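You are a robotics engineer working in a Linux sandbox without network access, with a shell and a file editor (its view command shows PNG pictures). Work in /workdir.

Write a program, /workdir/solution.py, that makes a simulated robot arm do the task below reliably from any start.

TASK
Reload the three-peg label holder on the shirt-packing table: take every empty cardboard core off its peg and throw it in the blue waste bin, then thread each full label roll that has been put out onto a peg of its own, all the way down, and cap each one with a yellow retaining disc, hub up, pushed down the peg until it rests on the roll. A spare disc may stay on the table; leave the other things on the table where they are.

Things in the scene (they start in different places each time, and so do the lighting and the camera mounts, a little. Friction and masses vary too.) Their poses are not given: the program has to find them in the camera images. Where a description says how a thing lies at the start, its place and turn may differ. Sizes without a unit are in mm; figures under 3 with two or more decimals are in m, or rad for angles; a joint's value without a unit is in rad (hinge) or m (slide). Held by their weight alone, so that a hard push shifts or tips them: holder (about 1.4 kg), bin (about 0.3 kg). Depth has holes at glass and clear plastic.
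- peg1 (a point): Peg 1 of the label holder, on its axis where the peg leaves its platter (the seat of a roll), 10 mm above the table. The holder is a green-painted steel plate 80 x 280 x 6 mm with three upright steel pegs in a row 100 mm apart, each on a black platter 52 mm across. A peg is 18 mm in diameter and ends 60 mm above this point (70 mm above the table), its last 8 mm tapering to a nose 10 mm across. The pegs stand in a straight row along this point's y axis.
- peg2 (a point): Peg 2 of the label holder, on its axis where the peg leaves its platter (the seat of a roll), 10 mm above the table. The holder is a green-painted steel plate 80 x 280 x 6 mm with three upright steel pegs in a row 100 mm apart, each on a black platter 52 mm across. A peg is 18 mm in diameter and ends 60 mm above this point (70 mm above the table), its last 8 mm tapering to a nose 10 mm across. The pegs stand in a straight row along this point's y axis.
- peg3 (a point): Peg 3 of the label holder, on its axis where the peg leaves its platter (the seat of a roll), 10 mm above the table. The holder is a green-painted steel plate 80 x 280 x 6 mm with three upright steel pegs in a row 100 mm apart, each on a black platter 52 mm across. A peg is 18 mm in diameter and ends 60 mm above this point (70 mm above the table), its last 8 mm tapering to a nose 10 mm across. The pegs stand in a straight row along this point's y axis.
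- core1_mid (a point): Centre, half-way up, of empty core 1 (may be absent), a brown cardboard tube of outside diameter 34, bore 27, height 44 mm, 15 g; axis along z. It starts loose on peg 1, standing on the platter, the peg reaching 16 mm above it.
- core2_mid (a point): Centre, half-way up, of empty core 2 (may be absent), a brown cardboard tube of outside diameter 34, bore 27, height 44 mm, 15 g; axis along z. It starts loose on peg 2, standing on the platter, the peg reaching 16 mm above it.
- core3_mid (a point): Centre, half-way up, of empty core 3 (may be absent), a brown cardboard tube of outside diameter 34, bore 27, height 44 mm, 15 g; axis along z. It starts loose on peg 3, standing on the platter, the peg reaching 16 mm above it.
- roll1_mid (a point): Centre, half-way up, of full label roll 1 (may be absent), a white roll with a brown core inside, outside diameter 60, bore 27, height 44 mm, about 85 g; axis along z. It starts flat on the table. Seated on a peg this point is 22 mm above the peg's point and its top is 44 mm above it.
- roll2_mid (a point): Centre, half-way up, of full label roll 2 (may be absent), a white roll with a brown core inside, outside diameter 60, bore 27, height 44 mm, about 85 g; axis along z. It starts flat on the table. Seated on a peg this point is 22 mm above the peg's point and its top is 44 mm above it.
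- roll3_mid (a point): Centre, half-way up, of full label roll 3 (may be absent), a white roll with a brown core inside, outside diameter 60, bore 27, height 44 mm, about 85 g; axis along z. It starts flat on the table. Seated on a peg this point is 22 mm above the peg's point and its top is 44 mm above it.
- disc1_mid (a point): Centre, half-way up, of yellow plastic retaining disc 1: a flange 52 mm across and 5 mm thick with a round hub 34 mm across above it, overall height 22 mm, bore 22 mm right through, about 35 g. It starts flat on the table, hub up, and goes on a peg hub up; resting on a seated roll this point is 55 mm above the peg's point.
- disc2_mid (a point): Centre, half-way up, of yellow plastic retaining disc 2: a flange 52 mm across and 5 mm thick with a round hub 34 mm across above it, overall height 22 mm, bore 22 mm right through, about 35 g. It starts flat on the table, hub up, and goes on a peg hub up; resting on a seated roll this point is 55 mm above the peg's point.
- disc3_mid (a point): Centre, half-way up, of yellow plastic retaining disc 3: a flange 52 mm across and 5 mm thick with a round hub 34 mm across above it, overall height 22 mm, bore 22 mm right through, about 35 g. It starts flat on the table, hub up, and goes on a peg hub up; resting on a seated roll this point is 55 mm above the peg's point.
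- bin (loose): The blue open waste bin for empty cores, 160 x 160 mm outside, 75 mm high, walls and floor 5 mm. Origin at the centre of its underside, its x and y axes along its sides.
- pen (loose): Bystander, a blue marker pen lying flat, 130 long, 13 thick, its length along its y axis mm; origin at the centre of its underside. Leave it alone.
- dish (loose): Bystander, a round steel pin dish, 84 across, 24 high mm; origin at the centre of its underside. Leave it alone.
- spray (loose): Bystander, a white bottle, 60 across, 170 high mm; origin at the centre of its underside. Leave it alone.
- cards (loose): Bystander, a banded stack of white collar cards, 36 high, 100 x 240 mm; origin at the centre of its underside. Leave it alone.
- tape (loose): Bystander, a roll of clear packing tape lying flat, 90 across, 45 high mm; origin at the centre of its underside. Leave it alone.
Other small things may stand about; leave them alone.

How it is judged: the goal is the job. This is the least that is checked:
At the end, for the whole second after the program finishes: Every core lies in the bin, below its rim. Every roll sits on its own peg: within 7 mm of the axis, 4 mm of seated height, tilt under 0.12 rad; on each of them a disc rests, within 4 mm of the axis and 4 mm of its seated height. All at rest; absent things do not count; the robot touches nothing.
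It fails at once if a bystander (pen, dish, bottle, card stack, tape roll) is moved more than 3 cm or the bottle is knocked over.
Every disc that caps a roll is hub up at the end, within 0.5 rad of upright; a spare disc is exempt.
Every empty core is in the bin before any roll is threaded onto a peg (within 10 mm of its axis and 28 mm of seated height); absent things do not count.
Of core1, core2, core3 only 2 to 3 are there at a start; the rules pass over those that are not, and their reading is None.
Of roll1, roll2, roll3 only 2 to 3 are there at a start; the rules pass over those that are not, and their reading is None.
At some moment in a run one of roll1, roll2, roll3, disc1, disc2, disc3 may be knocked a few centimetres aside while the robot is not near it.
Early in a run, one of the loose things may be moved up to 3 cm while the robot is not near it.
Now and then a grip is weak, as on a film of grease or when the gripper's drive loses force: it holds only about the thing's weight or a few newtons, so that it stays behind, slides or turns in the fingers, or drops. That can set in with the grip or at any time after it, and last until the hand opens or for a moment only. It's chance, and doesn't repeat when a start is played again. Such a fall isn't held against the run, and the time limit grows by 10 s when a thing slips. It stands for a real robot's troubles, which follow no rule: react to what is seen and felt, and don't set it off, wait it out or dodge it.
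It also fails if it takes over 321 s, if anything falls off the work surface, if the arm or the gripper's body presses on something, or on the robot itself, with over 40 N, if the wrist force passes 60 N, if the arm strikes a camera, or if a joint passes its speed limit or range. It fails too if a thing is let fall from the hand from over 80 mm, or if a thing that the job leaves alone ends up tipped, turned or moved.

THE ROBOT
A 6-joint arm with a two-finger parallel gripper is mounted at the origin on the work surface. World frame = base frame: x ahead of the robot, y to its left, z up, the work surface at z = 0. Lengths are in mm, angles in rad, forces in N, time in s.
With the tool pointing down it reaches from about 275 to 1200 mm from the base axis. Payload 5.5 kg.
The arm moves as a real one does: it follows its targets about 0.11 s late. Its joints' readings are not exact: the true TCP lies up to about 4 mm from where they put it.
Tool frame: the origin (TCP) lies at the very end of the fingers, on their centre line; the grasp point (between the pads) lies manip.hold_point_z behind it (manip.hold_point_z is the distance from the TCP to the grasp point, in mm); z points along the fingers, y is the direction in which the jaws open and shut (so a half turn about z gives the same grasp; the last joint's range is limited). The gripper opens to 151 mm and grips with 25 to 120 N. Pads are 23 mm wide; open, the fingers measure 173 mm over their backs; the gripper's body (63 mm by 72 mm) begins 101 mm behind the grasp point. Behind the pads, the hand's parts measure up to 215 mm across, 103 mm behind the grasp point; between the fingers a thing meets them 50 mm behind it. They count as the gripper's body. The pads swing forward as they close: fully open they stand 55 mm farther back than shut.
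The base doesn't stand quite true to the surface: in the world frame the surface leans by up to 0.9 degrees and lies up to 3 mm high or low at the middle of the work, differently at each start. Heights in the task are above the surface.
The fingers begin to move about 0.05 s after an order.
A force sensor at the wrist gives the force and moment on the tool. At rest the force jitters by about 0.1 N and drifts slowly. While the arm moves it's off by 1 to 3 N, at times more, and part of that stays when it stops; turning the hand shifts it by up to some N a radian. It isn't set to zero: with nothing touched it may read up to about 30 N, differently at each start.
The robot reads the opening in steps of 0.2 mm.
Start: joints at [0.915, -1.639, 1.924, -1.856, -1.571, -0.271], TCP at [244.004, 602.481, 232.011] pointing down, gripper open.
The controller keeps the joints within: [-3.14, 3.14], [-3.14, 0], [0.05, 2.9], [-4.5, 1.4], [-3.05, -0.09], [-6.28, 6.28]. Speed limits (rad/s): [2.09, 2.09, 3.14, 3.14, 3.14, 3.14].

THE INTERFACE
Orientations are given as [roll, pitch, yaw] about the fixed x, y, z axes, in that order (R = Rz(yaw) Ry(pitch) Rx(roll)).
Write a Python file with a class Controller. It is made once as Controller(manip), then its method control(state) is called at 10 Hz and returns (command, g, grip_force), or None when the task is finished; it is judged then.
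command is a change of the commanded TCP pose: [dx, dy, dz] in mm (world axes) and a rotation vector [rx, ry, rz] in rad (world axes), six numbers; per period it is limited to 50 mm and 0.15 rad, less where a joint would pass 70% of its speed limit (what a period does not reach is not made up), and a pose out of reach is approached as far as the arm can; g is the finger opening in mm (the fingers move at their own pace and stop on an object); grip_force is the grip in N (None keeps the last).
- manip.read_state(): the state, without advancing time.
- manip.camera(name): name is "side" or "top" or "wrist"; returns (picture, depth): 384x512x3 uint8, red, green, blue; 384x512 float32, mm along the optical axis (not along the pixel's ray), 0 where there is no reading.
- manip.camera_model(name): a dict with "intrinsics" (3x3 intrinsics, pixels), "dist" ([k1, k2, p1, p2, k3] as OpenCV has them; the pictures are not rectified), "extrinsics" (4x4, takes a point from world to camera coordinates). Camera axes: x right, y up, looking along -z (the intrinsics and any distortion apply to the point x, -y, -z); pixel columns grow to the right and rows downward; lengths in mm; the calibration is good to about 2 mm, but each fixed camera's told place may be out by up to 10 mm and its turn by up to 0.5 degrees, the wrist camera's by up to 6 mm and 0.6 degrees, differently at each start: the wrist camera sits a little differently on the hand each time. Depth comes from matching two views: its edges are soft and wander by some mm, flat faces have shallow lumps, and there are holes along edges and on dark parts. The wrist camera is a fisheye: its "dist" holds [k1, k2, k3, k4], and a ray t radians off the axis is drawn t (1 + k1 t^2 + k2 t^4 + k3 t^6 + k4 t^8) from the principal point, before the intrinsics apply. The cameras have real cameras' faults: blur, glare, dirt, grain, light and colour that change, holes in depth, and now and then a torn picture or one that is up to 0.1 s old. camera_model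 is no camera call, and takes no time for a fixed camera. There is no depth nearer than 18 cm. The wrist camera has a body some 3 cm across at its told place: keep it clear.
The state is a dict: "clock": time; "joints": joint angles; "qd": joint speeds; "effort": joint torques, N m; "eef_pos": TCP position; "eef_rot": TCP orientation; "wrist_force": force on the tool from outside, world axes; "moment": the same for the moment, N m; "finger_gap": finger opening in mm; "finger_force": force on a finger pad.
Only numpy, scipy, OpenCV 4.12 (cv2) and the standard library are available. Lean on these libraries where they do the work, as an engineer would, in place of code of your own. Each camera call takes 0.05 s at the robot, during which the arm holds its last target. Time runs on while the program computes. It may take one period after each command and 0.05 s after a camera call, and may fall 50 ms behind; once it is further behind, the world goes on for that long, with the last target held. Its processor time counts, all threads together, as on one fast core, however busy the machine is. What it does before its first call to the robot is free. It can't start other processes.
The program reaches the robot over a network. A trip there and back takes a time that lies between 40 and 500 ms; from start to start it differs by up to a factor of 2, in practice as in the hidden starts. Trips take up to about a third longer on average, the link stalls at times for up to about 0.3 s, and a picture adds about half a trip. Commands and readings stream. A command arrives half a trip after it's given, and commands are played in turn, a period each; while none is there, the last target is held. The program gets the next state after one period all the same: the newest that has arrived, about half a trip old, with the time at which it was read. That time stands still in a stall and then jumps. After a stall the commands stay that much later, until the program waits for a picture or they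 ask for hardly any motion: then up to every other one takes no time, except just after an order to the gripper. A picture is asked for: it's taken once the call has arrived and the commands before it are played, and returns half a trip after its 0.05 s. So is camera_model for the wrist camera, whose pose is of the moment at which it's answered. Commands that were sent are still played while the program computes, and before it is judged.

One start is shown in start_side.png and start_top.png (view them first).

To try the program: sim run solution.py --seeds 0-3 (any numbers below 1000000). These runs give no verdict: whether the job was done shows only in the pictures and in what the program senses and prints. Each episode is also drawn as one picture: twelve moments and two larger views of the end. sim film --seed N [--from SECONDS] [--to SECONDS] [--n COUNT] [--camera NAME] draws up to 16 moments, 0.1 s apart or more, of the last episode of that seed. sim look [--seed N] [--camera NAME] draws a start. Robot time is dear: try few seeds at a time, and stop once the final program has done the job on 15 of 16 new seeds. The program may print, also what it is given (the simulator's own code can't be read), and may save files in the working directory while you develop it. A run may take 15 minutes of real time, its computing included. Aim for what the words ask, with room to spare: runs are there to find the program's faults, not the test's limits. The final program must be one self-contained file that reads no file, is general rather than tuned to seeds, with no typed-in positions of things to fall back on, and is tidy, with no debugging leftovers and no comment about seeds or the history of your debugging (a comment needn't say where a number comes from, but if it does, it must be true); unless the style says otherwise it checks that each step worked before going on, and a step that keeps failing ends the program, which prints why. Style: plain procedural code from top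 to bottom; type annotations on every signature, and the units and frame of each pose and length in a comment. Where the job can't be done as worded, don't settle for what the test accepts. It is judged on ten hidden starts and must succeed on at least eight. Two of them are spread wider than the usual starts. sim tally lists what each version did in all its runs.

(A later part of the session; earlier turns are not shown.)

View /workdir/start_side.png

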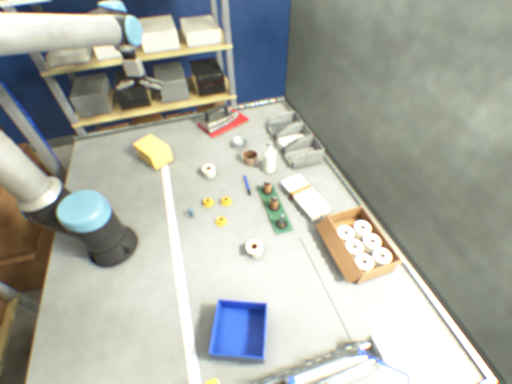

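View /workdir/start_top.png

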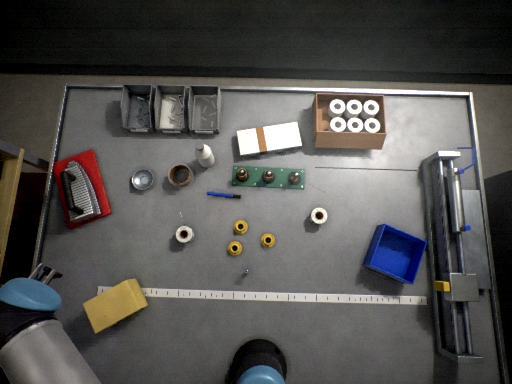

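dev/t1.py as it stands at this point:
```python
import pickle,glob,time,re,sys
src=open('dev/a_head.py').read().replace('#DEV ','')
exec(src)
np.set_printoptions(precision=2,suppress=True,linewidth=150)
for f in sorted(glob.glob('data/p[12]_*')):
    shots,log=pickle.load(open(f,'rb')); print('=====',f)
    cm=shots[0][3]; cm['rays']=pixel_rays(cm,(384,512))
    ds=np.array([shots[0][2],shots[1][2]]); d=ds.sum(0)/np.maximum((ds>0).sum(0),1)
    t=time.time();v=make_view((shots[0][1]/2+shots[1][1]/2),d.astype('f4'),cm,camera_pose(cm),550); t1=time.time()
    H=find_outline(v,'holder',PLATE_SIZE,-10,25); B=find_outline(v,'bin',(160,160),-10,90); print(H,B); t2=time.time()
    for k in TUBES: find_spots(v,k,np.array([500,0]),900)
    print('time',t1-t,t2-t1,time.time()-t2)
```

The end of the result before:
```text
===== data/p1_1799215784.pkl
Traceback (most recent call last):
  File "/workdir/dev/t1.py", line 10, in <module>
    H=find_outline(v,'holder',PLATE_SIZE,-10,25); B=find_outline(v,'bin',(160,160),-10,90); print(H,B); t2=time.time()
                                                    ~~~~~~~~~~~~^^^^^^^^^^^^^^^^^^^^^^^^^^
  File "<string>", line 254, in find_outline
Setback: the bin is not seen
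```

```bash
cd /workdir; cat > dev/t0.py <<'E'
import pickle,glob,time,re,sys
exec(open('dev/a_head.py').read())
out=[]
for f in sorted(glob.glob('data/p[12]_*'))[:2]:
    shots,log=pickle.load(open(f,'rb'))
    cm=shots[0][3]; cm['rays']=pixel_rays(cm,(384,512))
    ds=np.array([shots[0][2],shots[1][2]]); d=ds.sum(0)/np.maximum((ds>0).sum(0),1)
    v=make_view((shots[0][1]/2+shots[1][1]/2),d.astype('f4'),cm,camera_pose(cm),550)
    p=v.points[np.isfinite(v.points[...,2])]
    H=height_map(p); im=cv2.applyColorMap(np.clip((np.nan_to_num(H)+10)/100*255,0,255).astype('u1'),cv2.COLORMAP_TURBO); im[np.isnan(H)]=0
    b=footprint(v.points[coloured(v.colour,'bin')&np.isfinite(v.points[...,2])]); im2=np.dstack([b*255]*3).astype('u1')
    out.append(cv2.resize(np.hstack([im[::-1,::-1],im2[::-1,::-1]]),None,fx=2.4,fy=2.4,interpolation=0))
cv2.imwrite('m.png',np.vstack(out))
E
python3 dev/t0.py 2>&1 | tail -3
```

View /workdir/m.png

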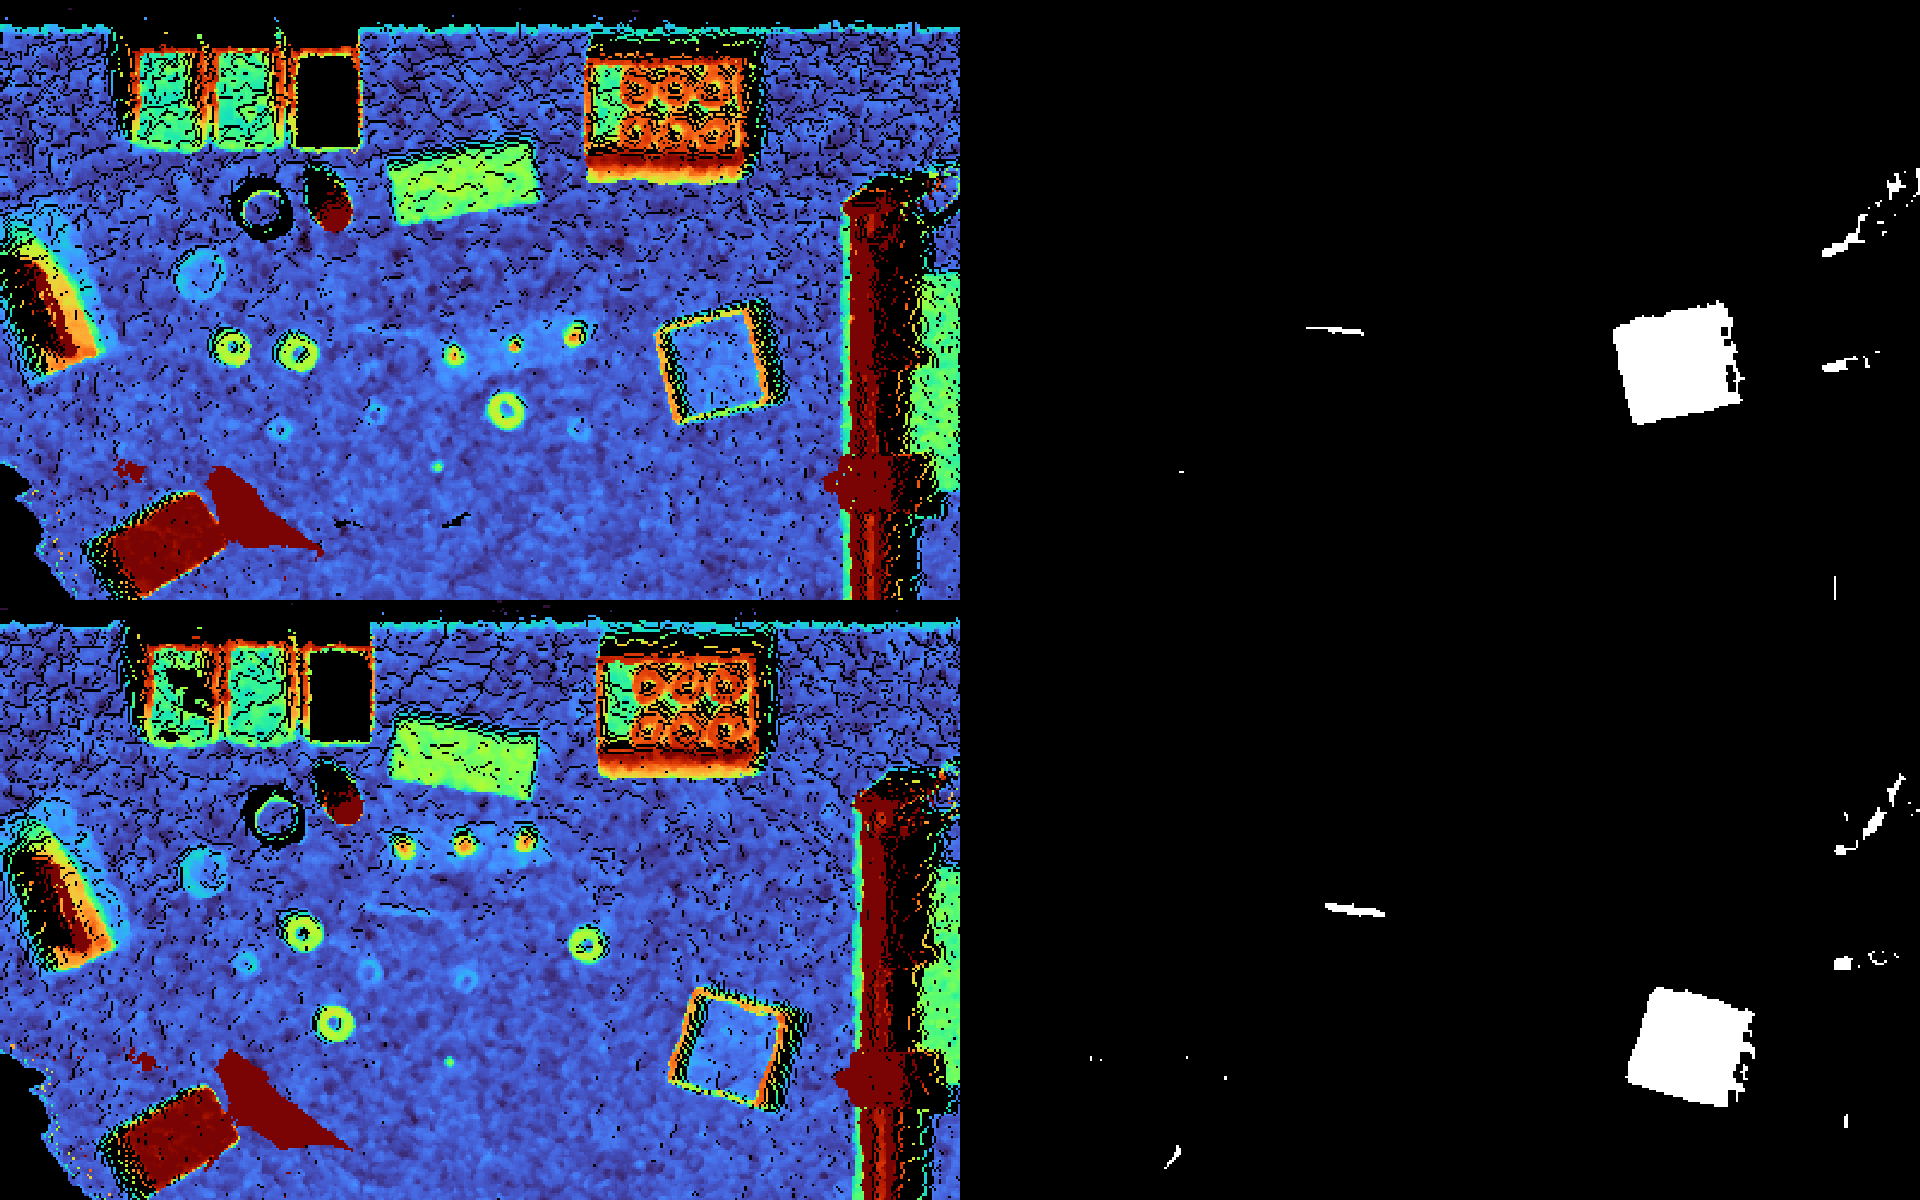

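```bash
cd /workdir; cat > dev/t1.py <<'E'
import pickle,glob,time,re,sys
src=open('dev/a_head.py').read().replace('#DEV ','')
exec(src)
np.set_printoptions(precision=2,suppress=True,linewidth=150)
for f in sorted(glob.glob('data/p[12]_*')):
    shots,log=pickle.load(open(f,'rb')); print('=====',f)
    cm=shots[0][3]; cm['rays']=pixel_rays(cm,(384,512))
    ds=np.array([shots[0][2],shots[1][2]]); d=ds.sum(0)/np.maximum((ds>0).sum(0),1)
    t=time.time();v=make_view((shots[0][1]/2+shots[1][1]/2),d.astype('f4'),cm,camera_pose(cm),550); t1=time.time()
    H=find_outline(v,'holder',PLATE_SIZE,-10,25); B=find_outline(v,'bin',(160,160),45,90); print(H,B); t2=time.time()
    for k in TUBES: print(k); find_spots(v,k,np.array([500,0]),900)
    print('time',t1-t,t2-t1,time.time()-t2)
    if 'p1' in f: continue
    rays=None
    for n,im,d,cm,st in shots[2:]:
        if rays is None: rays=pixel_rays(cm,(384,512))
        cm['rays']=rays
        t=time.time(); v=make_view(im,d,cm,camera_pose(cm),300); t1=time.time()
        print(' view',st['eef_pos'],st['eef_rot'][2].round(2),v.table[2]*[1000,1000,0,1])
        try: print('   rough',find_outline(v,'holder',PLATE_SIZE,-10,25))
        except Setback as e: print(e)
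        h=refine_holder(v,H,(20,10,5,3.5)); t2=time.time()
        if h:
            for p in pegs_of(h):
                q=points_near(v,p,16); q=q[q[:,2]>63]; b=points_near(v,p,24,'core'); b=b[(b[:,2]>30)&(b[:,2]<60)]
                print('    peg',q.mean(0)-[*p,0] if len(q) else None,len(q),len(b))
    for k in ('roll','disc'):
        for s in find_spots(v,k,v.camera[:2,3],200):
            th=fit_thing(v,k,s)
            if th: refine_upright(v,th)
    print('time',t1-t,t2-t1,time.time()-t2)
E
OMP_NUM_THREADS=1 python3 dev/t1.py | awk '/holder \[/{h=$0;next} {if(h){print h;h=""} print}'
```

```text
===== data/p1_1799215784.pkl
Outline(centre=array([520.05, -58.32]), heading=np.float64(1.73594500468219)) Outline(centre=array([ 491.14, -391.01]), heading=np.float64(1.79427290973159))
core
   spot core [504.  40.] 0.75
   spot core [ 536. -156.] 0.43
   spot core [ 804. -336.] 0.36
   spot core [532. 756.] 0.33
roll
   spot roll [412. -44.] 0.51
   spot roll [520. 408.] 0.46
   spot roll [508. 300.] 0.41
disc
   spot disc [ 384. -168.] 0.85
   spot disc [384. 332.] 0.82
   spot disc [412. 172.] 0.8
   spot disc [ 820. -404.] 0.57
   spot disc [ 816. -208.] 0.55
   spot disc [ 292. -596.] 0.52
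   spot disc [ 820. -292.] 0.4
time 0.03523850440979004 0.019249439239501953 0.25099873542785645
===== data/p2_1799215985349676448.pkl
Outline(centre=array([688.86,  24.74]), heading=np.float64(1.6207547196476935)) Outline(centre=array([ 352.52, -416.21]), heading=np.float64(1.28824145988216))
core
   spot core [684. 124.] 0.65
   spot core [684.  24.] 0.58
   spot core [692. -76.] 0.55
   spot core [676. 796.] 0.49
   spot core [504. 716.] 0.42
   spot core [536. 740.] 0.34
roll
   spot roll [392. 240.] 0.47
   spot roll [544. 292.] 0.46
   spot roll [ 524. -180.] 0.38
disc
   spot disc [476. 184.] 0.86
   spot disc [464.  24.] 0.86
   spot disc [492. 388.] 0.85
   spot disc [ 300. -616.] 0.31
time 0.028839111328125 0.018368959426879883 0.23644614219665527
 view [682.55  19.26 205.  ] 1.57 [ 7.53 -0.93  0.   -5.12]
   rough Outline(centre=array([685.81,  34.65]), heading=np.float64(1.6115900125167282))
   holder [686.05  25.14] 1.6122 210
    peg None 0 52
    peg [-1.68  1.24 67.8 ] 60 140
    peg [-0.2  -0.41 67.7 ] 71 111
 view [682.55  19.27 205.  ] 0.0 [ 9.56  6.83  0.   -6.68]
   rough Outline(centre=array([685.04,  26.89]), heading=np.float64(1.6064954394468662))
   holder [685.12  27.07] 1.6114 261
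    peg [-0.09  0.63 67.11] 57 152
    peg [ 1.14  1.16 67.36] 56 157
    peg [ 1.24 -0.62 66.66] 49 144
 view [682.56  19.31 205.01] -1.57 [ 17.34   4.77   0.   -11.99]
   rough Outline(centre=array([687.68,  16.54]), heading=np.float64(1.6133238635444245))
   holder [687.09  27.83] 1.6105 221
    peg [-0.33  0.68 68.59] 66 96
    peg [-0.55 -1.5  67.64] 56 153
    peg None 0 17
 view [682.54  19.25 204.95] -1.57 [ 17.15   4.7    0.   -11.88]
   rough Outline(centre=array([687.56,  14.65]), heading=np.float64(1.6124389075977585))
   holder [687.07  27.88] 1.6106 222
    peg [ 0.07 -0.   67.63] 68 118
    peg [-0.34 -1.93 67.84] 59 158
    peg None 0 16
 view [622.54  19.29 120.  ] -1.57 [ 16.94   4.93   0.   -11.39]
the holder is not seen
   holder [686.7   28.03] 1.6124 182
    peg [-1.12  0.81 67.45] 105 221
    peg [-0.6  -3.29 67.95] 64 187
    peg None 0 5
   spot roll [ 520. -176.] 0.73
   spot roll [688. -72.] 0.36
   fit roll [ 520.18 -174.61   22.16] [0.   0.01 1.  ] 0.6
   ring roll [ 519.87 -174.48   22.16] [-0.31  0.13  0.  ] 48
   fit roll [688.04 -66.19  44.03] [ 0.27 -0.64  0.72] 2.43
   fit roll [679.98 -79.12  39.8 ] [ 0.96  0.29 -0.02] 2.74
   fit roll [682.98 -79.87  39.08] [0.03 1.   0.06] 2.62
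   fit roll [682.98 -79.88  39.08] [0.03 1.   0.06] 2.62
   spot disc [468.  28.] 0.65
   fit disc [467.59  26.33  10.27] [0.01 0.   1.  ] 1.14
   fit disc [468.43  23.73  10.22] [ 0.08 -0.08 -0.99] 1.82
   fit disc [468.82  25.49   8.96] [ 0.12  0.4  -0.91] 1.88
   fit disc [469.03  27.6    9.32] [ 0.04  0.43 -0.9 ] 1.83
   fit disc [468.2   28.95   9.8 ] [-0.12  0.46 -0.88] 1.91
   fit disc [464.53  25.04   9.75] [-0.71 -0.17 -0.68] 2.24
   fit disc [467.98  23.07   8.83] [-0.17 -0.39 -0.91] 1.77
   fit disc [467.88  22.98   8.94] [-0.16 -0.39 -0.91] 1.78
   ring disc [462.83  26.49  10.27] [-4.76  0.16  0.  ] 79
time 0.01863241195678711 0.08724451065063477 0.5094630718231201
===== data/p2_1799215985846036754.pkl
Outline(centre=array([601.11, -58.79]), heading=np.float64(1.3611564136835486)) Outline(centre=array([ 467.51, -363.14]), heading=np.float64(1.304544266811189))
core
   spot core [ 580. -156.] 0.8
   spot core [620.  40.] 0.8
   spot core [596. -60.] 0.75
roll
   spot roll [416. -16.] 0.33
   spot roll [428. 176.] 0.32
disc
   spot disc [ 484. -124.] 0.86
   spot disc [364. 316.] 0.85
   spot disc [508. 220.] 0.85
   spot disc [ 288. -604.] 0.35
time 0.019352197647094727 0.016050338745117188 0.18126153945922852
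 view [598.03 -55.33 205.03] 1.57 [-13.81  -7.55   0.     6.25]
   rough Outline(centre=array([605.35, -60.7 ]), heading=np.float64(1.365400959828917))
   holder [605.41 -63.69] 1.3661 220
    peg None 0 34
    peg [-0.63  0.39 67.57] 52 177
    peg [-0.72 -1.05 67.45] 69 128
 view [598.02 -55.36 205.01] -0.0 [-14.53  -1.89   0.     6.92]
   rough Outline(centre=array([604.29, -62.96]), heading=np.float64(1.3667783467447059))
   holder [604.5  -62.86] 1.3651 255
    peg [ 1.41  0.75 66.86] 46 161
    peg [ 1.08  0.65 67.85] 65 149
    peg [ 0.55 -1.25 67.4 ] 41 164
 view [598.03 -55.34 205.01] -1.57 [-9.37 -1.66  0.    3.83]
   rough Outline(centre=array([604.68, -62.77]), heading=np.float64(1.363300125203008))
   holder [605.28 -61.93] 1.3653 233
    peg [ 0.47 -0.11 68.23] 67 108
    peg [ 0.07 -1.07 67.78] 62 149
    peg [-0.34 -3.17 67.18] 36 119
 view [598.04 -55.37 205.03] -1.57 [-9.43 -1.46  0.    3.95]
   rough Outline(centre=array([604.25, -63.32]), heading=np.float64(1.363300125203008))
   holder [605.24 -61.91] 1.3658 234
    peg [ 0.47  0.1  67.86] 69 97
    peg [ 0.83 -1.   67.49] 60 156
    peg [ 0.05 -2.9  67.04] 36 122
 view [538.03 -55.34 119.99] -1.57 [-9.57 -1.21  0.    3.98]
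   rough Outline(centre=array([600.69, -80.54]), heading=np.float64(1.3734008294274058))
   holder [604.84 -61.41] 1.3666 193
    peg [-0.51  0.84 68.22] 99 219
    peg [-0.8  -0.77 67.43] 87 265
    peg None 0 0
   spot roll [416. -24.] 0.51
   spot roll [596. -60.] 0.41
   spot roll [ 584. -160.] 0.4
   fit roll [420.26 -21.48  21.9 ] [-0.  0.  1.] 0.53
   ring roll [420.8  -21.55  21.9 ] [ 0.54 -0.06  0.  ] 30
   fit roll [607.   -65.76  44.23] [-0.2   0.61  0.77] 2.59
   fit roll [596.11 -57.12  38.72] [ 0.74 -0.68  0.02] 2.74
   fit roll [591.26 -57.24  38.71] [0.86 0.51 0.03] 2.7
   fit roll [596.18 -56.92  38.62] [-0.68  0.73  0.02] 2.77
   fit roll [ 582.97 -154.79   45.88] [ 0.28 -0.6   0.75] 2.33
   fit roll [ 596.45 -162.52   40.42] [0.87 0.48 0.04] 2.36
   fit roll [ 580.81 -160.64   40.57] [0.3  0.95 0.01] 2.57
   fit roll [ 585.5  -158.38   40.28] [-0.49  0.87 -0.  ] 2.75
   spot disc [ 488. -128.] 0.81
   fit disc [ 487.56 -128.04   10.46] [-0.01  0.    1.  ] 0.64
   ring disc [ 488.31 -128.04   10.46] [ 0.75 -0.    0.  ] 96
time 0.013990640640258789 0.08753371238708496 0.4121241569519043
===== data/p2_1799215986350976067.pkl
Outline(centre=array([ 604.16, -141.21]), heading=np.float64(1.3684747803590864)) Outline(centre=array([ 474.79, -399.54]), heading=np.float64(1.2036224457220914))
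core
   spot core [620. -44.] 0.62
   spot core [ 584. -236.] 0.5
   spot core [612. 768.] 0.36
   spot core [668. 796.] 0.35
roll
   spot roll [468.  60.] 0.51
   spot roll [432. -40.] 0.41
   spot roll [ 460. -160.] 0.35
disc
   spot disc [560. 344.] 0.85
   spot disc [496. 492.] 0.85
   spot disc [424. 328.] 0.84
   spot disc [ 304. -604.] 0.44
   spot disc [ 588. -240.] 0.35
time 0.015352725982666016 0.014008760452270508 0.1835918426513672
 view [ 602.2  -140.58  205.02] 1.57 [ 4.45  9.11  0.   -2.83]
   rough Outline(centre=array([ 596.2 , -151.46]), heading=np.float64(1.365400959828917))
   holder [ 596.65 -151.62] 1.3612 244
    peg [ 0.46  3.2  67.31] 33 136
    peg [ 0.03  0.88 67.75] 51 1
    peg [-0.15 -0.65 68.17] 59 30
 view [ 602.19 -140.64  205.01] -0.0 [-0.3   4.02  0.   -0.74]
   rough Outline(centre=array([ 588.04, -149.8 ]), heading=np.float64(1.3667783467447059))
   holder [ 588.7  -149.43] 1.3622 265
    peg [ 0.8   1.18 66.87] 43 121
    peg [ 1.19  0.63 67.68] 54 3
    peg [ 1.12 -1.62 67.14] 51 77
 view [ 602.19 -140.63  205.01] -1.57 [-5.02  8.83  0.    2.75]
   rough Outline(centre=array([ 590.09, -144.67]), heading=np.float64(1.3644723155568061))
   holder [ 590.89 -141.46] 1.3603 242
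    peg [ 0.92  0.9  67.87] 58 119
    peg [ 0.87 -0.9  67.01] 54 10
    peg [ 0.72 -2.07 67.78] 27 140
 view [ 602.2  -140.62  205.03] -1.57 [-5.33  9.29  0.    3.04]
   rough Outline(centre=array([ 590.82, -144.59]), heading=np.float64(1.363300125203008))
   holder [ 590.9  -141.42] 1.3606 238
    peg [ 1.41  1.63 66.93] 69 134
    peg [ 0.34 -1.42 67.65] 55 9
    peg [ 0.15 -2.57 67.62] 31 133
 view [ 542.19 -140.63  120.05] -1.57 [-5.44  8.61  0.    2.08]
   rough Outline(centre=array([ 588., -154.]), heading=np.float64(1.3734008294274058))
   holder [ 591.01 -140.99] 1.3634 210
    peg [ 0.4   0.53 67.72] 116 194
    peg [ -7.73  -3.39 133.07] 282 18
    peg None 0 21
   spot roll [ 444. -156.] 0.71
   spot roll [ 568. -240.] 0.39
   fit roll [ 444.45 -157.29   21.92] [-0. -0.  1.] 0.48
   ring roll [ 444.82 -158.09   21.92] [ 0.37 -0.8   0.  ] 48
   fit roll [ 570.74 -235.87   45.35] [-0.15 -0.57  0.81] 2.5
   fit roll [ 561.83 -246.41   40.06] [ 0.99  0.15 -0.03] 2.22
   fit roll [ 565.67 -246.9    39.9 ] [ 0.5   0.86 -0.06] 2.54
   fit roll [ 581.9  -247.81   40.26] [ 0.    1.   -0.07] 1.93
time 0.018572568893432617 0.11135005950927734 0.2717432975769043
===== data/p2_1799215992943571045.pkl
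Outline(centre=array([512.94, -20.93]), heading=np.float64(1.508377556639783)) Outline(centre=array([ 469.54, -404.47]), heading=np.float64(1.4382448072292002))
core
   spot core [ 508. -120.] 0.8
   spot core [520.  80.] 0.75
   spot core [664. 796.] 0.34
   spot core [536. 748.] 0.33
roll
   spot roll [500. 292.] 0.47
   spot roll [548. 196.] 0.45
   spot roll [ 404. -140.] 0.44
disc
   spot disc [ 372. -240.] 0.87
   spot disc [692.  88.] 0.86
   spot disc [576. 328.] 0.86
   spot disc [ 300. -608.] 0.37
time 0.023031234741210938 0.01886606216430664 0.1967151165008545
 view [512.54 -19.77 205.01] 1.57 [-17.11  -2.15   0.    16.78]
   rough Outline(centre=array([515.37, -20.81]), heading=np.float64(1.49948885702748))
   holder [515.93 -23.85] 1.5102 212
    peg None 0 63
    peg [-0.14  1.21 67.08] 53 0
    peg [-0.08  0.04 67.58] 65 103
 view [512.59 -19.78 205.02] 0.0 [-17.17   4.24   0.    16.87]
   rough Outline(centre=array([512.77, -21.67]), heading=np.float64(1.508377556639783))
   holder [512.77 -23.25] 1.5088 222
    peg [ 0.56  2.1  67.34] 52 133
    peg [-0.18 -0.21 67.78] 59 0
    peg [ 0.78 -0.78 66.98] 57 29
 view [512.56 -19.77 205.01] -1.57 [-10.43   3.96   0.    13.43]
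   rough Outline(centre=array([513.78, -23.13]), heading=np.float64(1.49948885702748))
   holder [512.72 -20.07] 1.5123 208
    peg [ 0.74  0.06 68.07] 72 91
    peg [-0.2  -0.34 67.85] 59 0
    peg None 0 66
 view [512.55 -19.75 204.96] -1.57 [-10.58   4.12   0.    13.55]
   rough Outline(centre=array([512.39, -23.32]), heading=np.float64(1.5120406015611325))
   holder [512.69 -19.95] 1.5099 210
    peg [ 0.23  0.26 67.82] 68 104
    peg [ 0.1  -0.36 66.98] 59 0
    peg [ 6.37 -5.3  63.59] 2 83
 view [452.57 -19.77 120.  ] -1.57 [-10.8    3.97   0.    13.51]
   rough Outline(centre=array([511.84, -41.41]), heading=np.float64(1.5063695331778633))
   holder [512.51 -19.78] 1.51 180
    peg [-0.46  1.1  67.57] 117 220
    peg [-0.95 -1.35 67.95] 98 0
    peg None 0 4
   spot roll [ 404. -140.] 0.73
   spot roll [ 504. -120.] 0.38
   fit roll [ 403.07 -137.94   21.77] [-0.01 -0.    1.  ] 0.46
   ring roll [ 403.5  -137.8    21.77] [0.43 0.14 0.  ] 48
   fit roll [ 503.07 -116.36   43.71] [ 0.43 -0.45  0.79] 2.45
   fit roll [ 511.58 -122.6    40.48] [ 0.96 -0.28  0.06] 2.52
   fit roll [ 501.56 -125.22   39.73] [ 0.01  1.   -0.  ] 2.52
   fit roll [ 502.76 -129.42   38.41] [-0.14  0.98  0.12] 2.53
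   spot disc [ 372. -236.] 0.83
   fit disc [ 370.01 -238.99   10.28] [ 0.01 -0.01  1.  ] 0.71
   ring disc [ 369.42 -238.98   10.28] [-0.59  0.01  0.  ] 83
time 0.016948938369750977 0.08807802200317383 0.3512434959411621
===== data/p2_1799216039297841537.pkl
Outline(centre=array([523.2 , -46.29]), heading=np.float64(1.673877938238535)) Outline(centre=array([ 523.59, -435.67]), heading=np.float64(1.4352685915529821))
core
   spot core [516.  52.] 0.79
   spot core [520. -44.] 0.75
   spot core [676. 796.] 0.55
   spot core [ 532. -144.] 0.51
   spot core [712. 688.] 0.47
   spot core [612. 772.] 0.32
roll
   spot roll [360. 336.] 0.52
   spot roll [ 412. -148.] 0.52
disc
   spot disc [528. 188.] 0.86
   spot disc [412. 108.] 0.86
   spot disc [508. 340.] 0.84
   spot disc [ 300. -612.] 0.44
time 0.022407054901123047 0.018824100494384766 0.23125028610229492
 view [521.23 -48.98 205.  ] 1.57 [ 5.35  4.55  0.   -0.4 ]
   rough Outline(centre=array([521., -35.]), heading=np.float64(1.6614562142227272))
   holder [522.29 -49.95] 1.6663 220
    peg None 0 4
    peg [-0.08  1.78 67.35] 54 81
    peg [ 0.72  0.22 67.77] 76 91
 view [521.23 -48.98 205.02] 0.0 [-2.17  9.06  0.    3.72]
   rough Outline(centre=array([519.34, -46.06]), heading=np.float64(1.665748023155066))
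   holder [519.95 -46.43] 1.6639 257
    peg [ 1.1   2.25 66.96] 46 85
    peg [ 1.63  0.38 67.3 ] 54 93
    peg [ 2.01 -0.84 66.63] 53 113
 view [521.22 -48.96 205.  ] -1.57 [ 2.23 16.76  0.    1.81]
   rough Outline(centre=array([524.42, -60.16]), heading=np.float64(1.670464989110679))
   holder [523.11 -44.25] 1.666 213
    peg [ 0.26  0.08 67.91] 70 94
    peg [ 0.07 -0.73 67.67] 49 97
    peg None 0 0
 view [521.22 -48.96 205.  ] -1.57 [ 2.09 16.44  0.    1.84]
   rough Outline(centre=array([524.48, -59.9 ]), heading=np.float64(1.6680495186467341))
   holder [523.1  -44.25] 1.6659 214
    peg [ 0.55  0.95 67.2 ] 69 91
    peg [ 1.26 -0.81 67.68] 56 107
    peg None 0 1
 view [461.24 -48.98 120.02] -1.57 [ 1.6  16.63  0.    1.56]
the holder is not seen
   holder [523.18 -44.02] 1.6655 183
    peg [-0.75  0.86 67.48] 107 158
    peg [-0.96 -1.38 67.63] 103 159
    peg None 0 11
   spot roll [ 412. -148.] 0.74
   spot roll [ 532. -144.] 0.39
   spot roll [520. -44.] 0.3
   fit roll [ 412.19 -146.55   21.72] [-0. -0.  1.] 0.52
   ring roll [ 412.15 -146.38   21.72] [-0.04  0.17  0.  ] 48
   fit roll [ 528.4  -140.68   44.64] [ 0.54 -0.39  0.75] 2.37
   fit roll [ 539.85 -138.49   39.48] [ 0.79  0.62 -0.02] 2.74
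   fit roll [ 536.15 -136.27   39.45] [0.58 0.81 0.  ] 2.7
   fit roll [ 531.9  -150.32   39.69] [-0.3   0.95  0.  ] 2.58
   fit roll [522.35 -44.1   43.35] [0.13 0.36 0.92] 2.37
   fit roll [513.18 -42.64  39.07] [ 0.88 -0.48 -0.04] 2.55
   fit roll [515.65 -39.81  38.51] [-0.35  0.93  0.06] 2.76
   fit roll [513.18 -41.99  39.13] [-0.84  0.54  0.05] 2.56
time 0.011794567108154297 0.08441042900085449 0.3620455265045166
```

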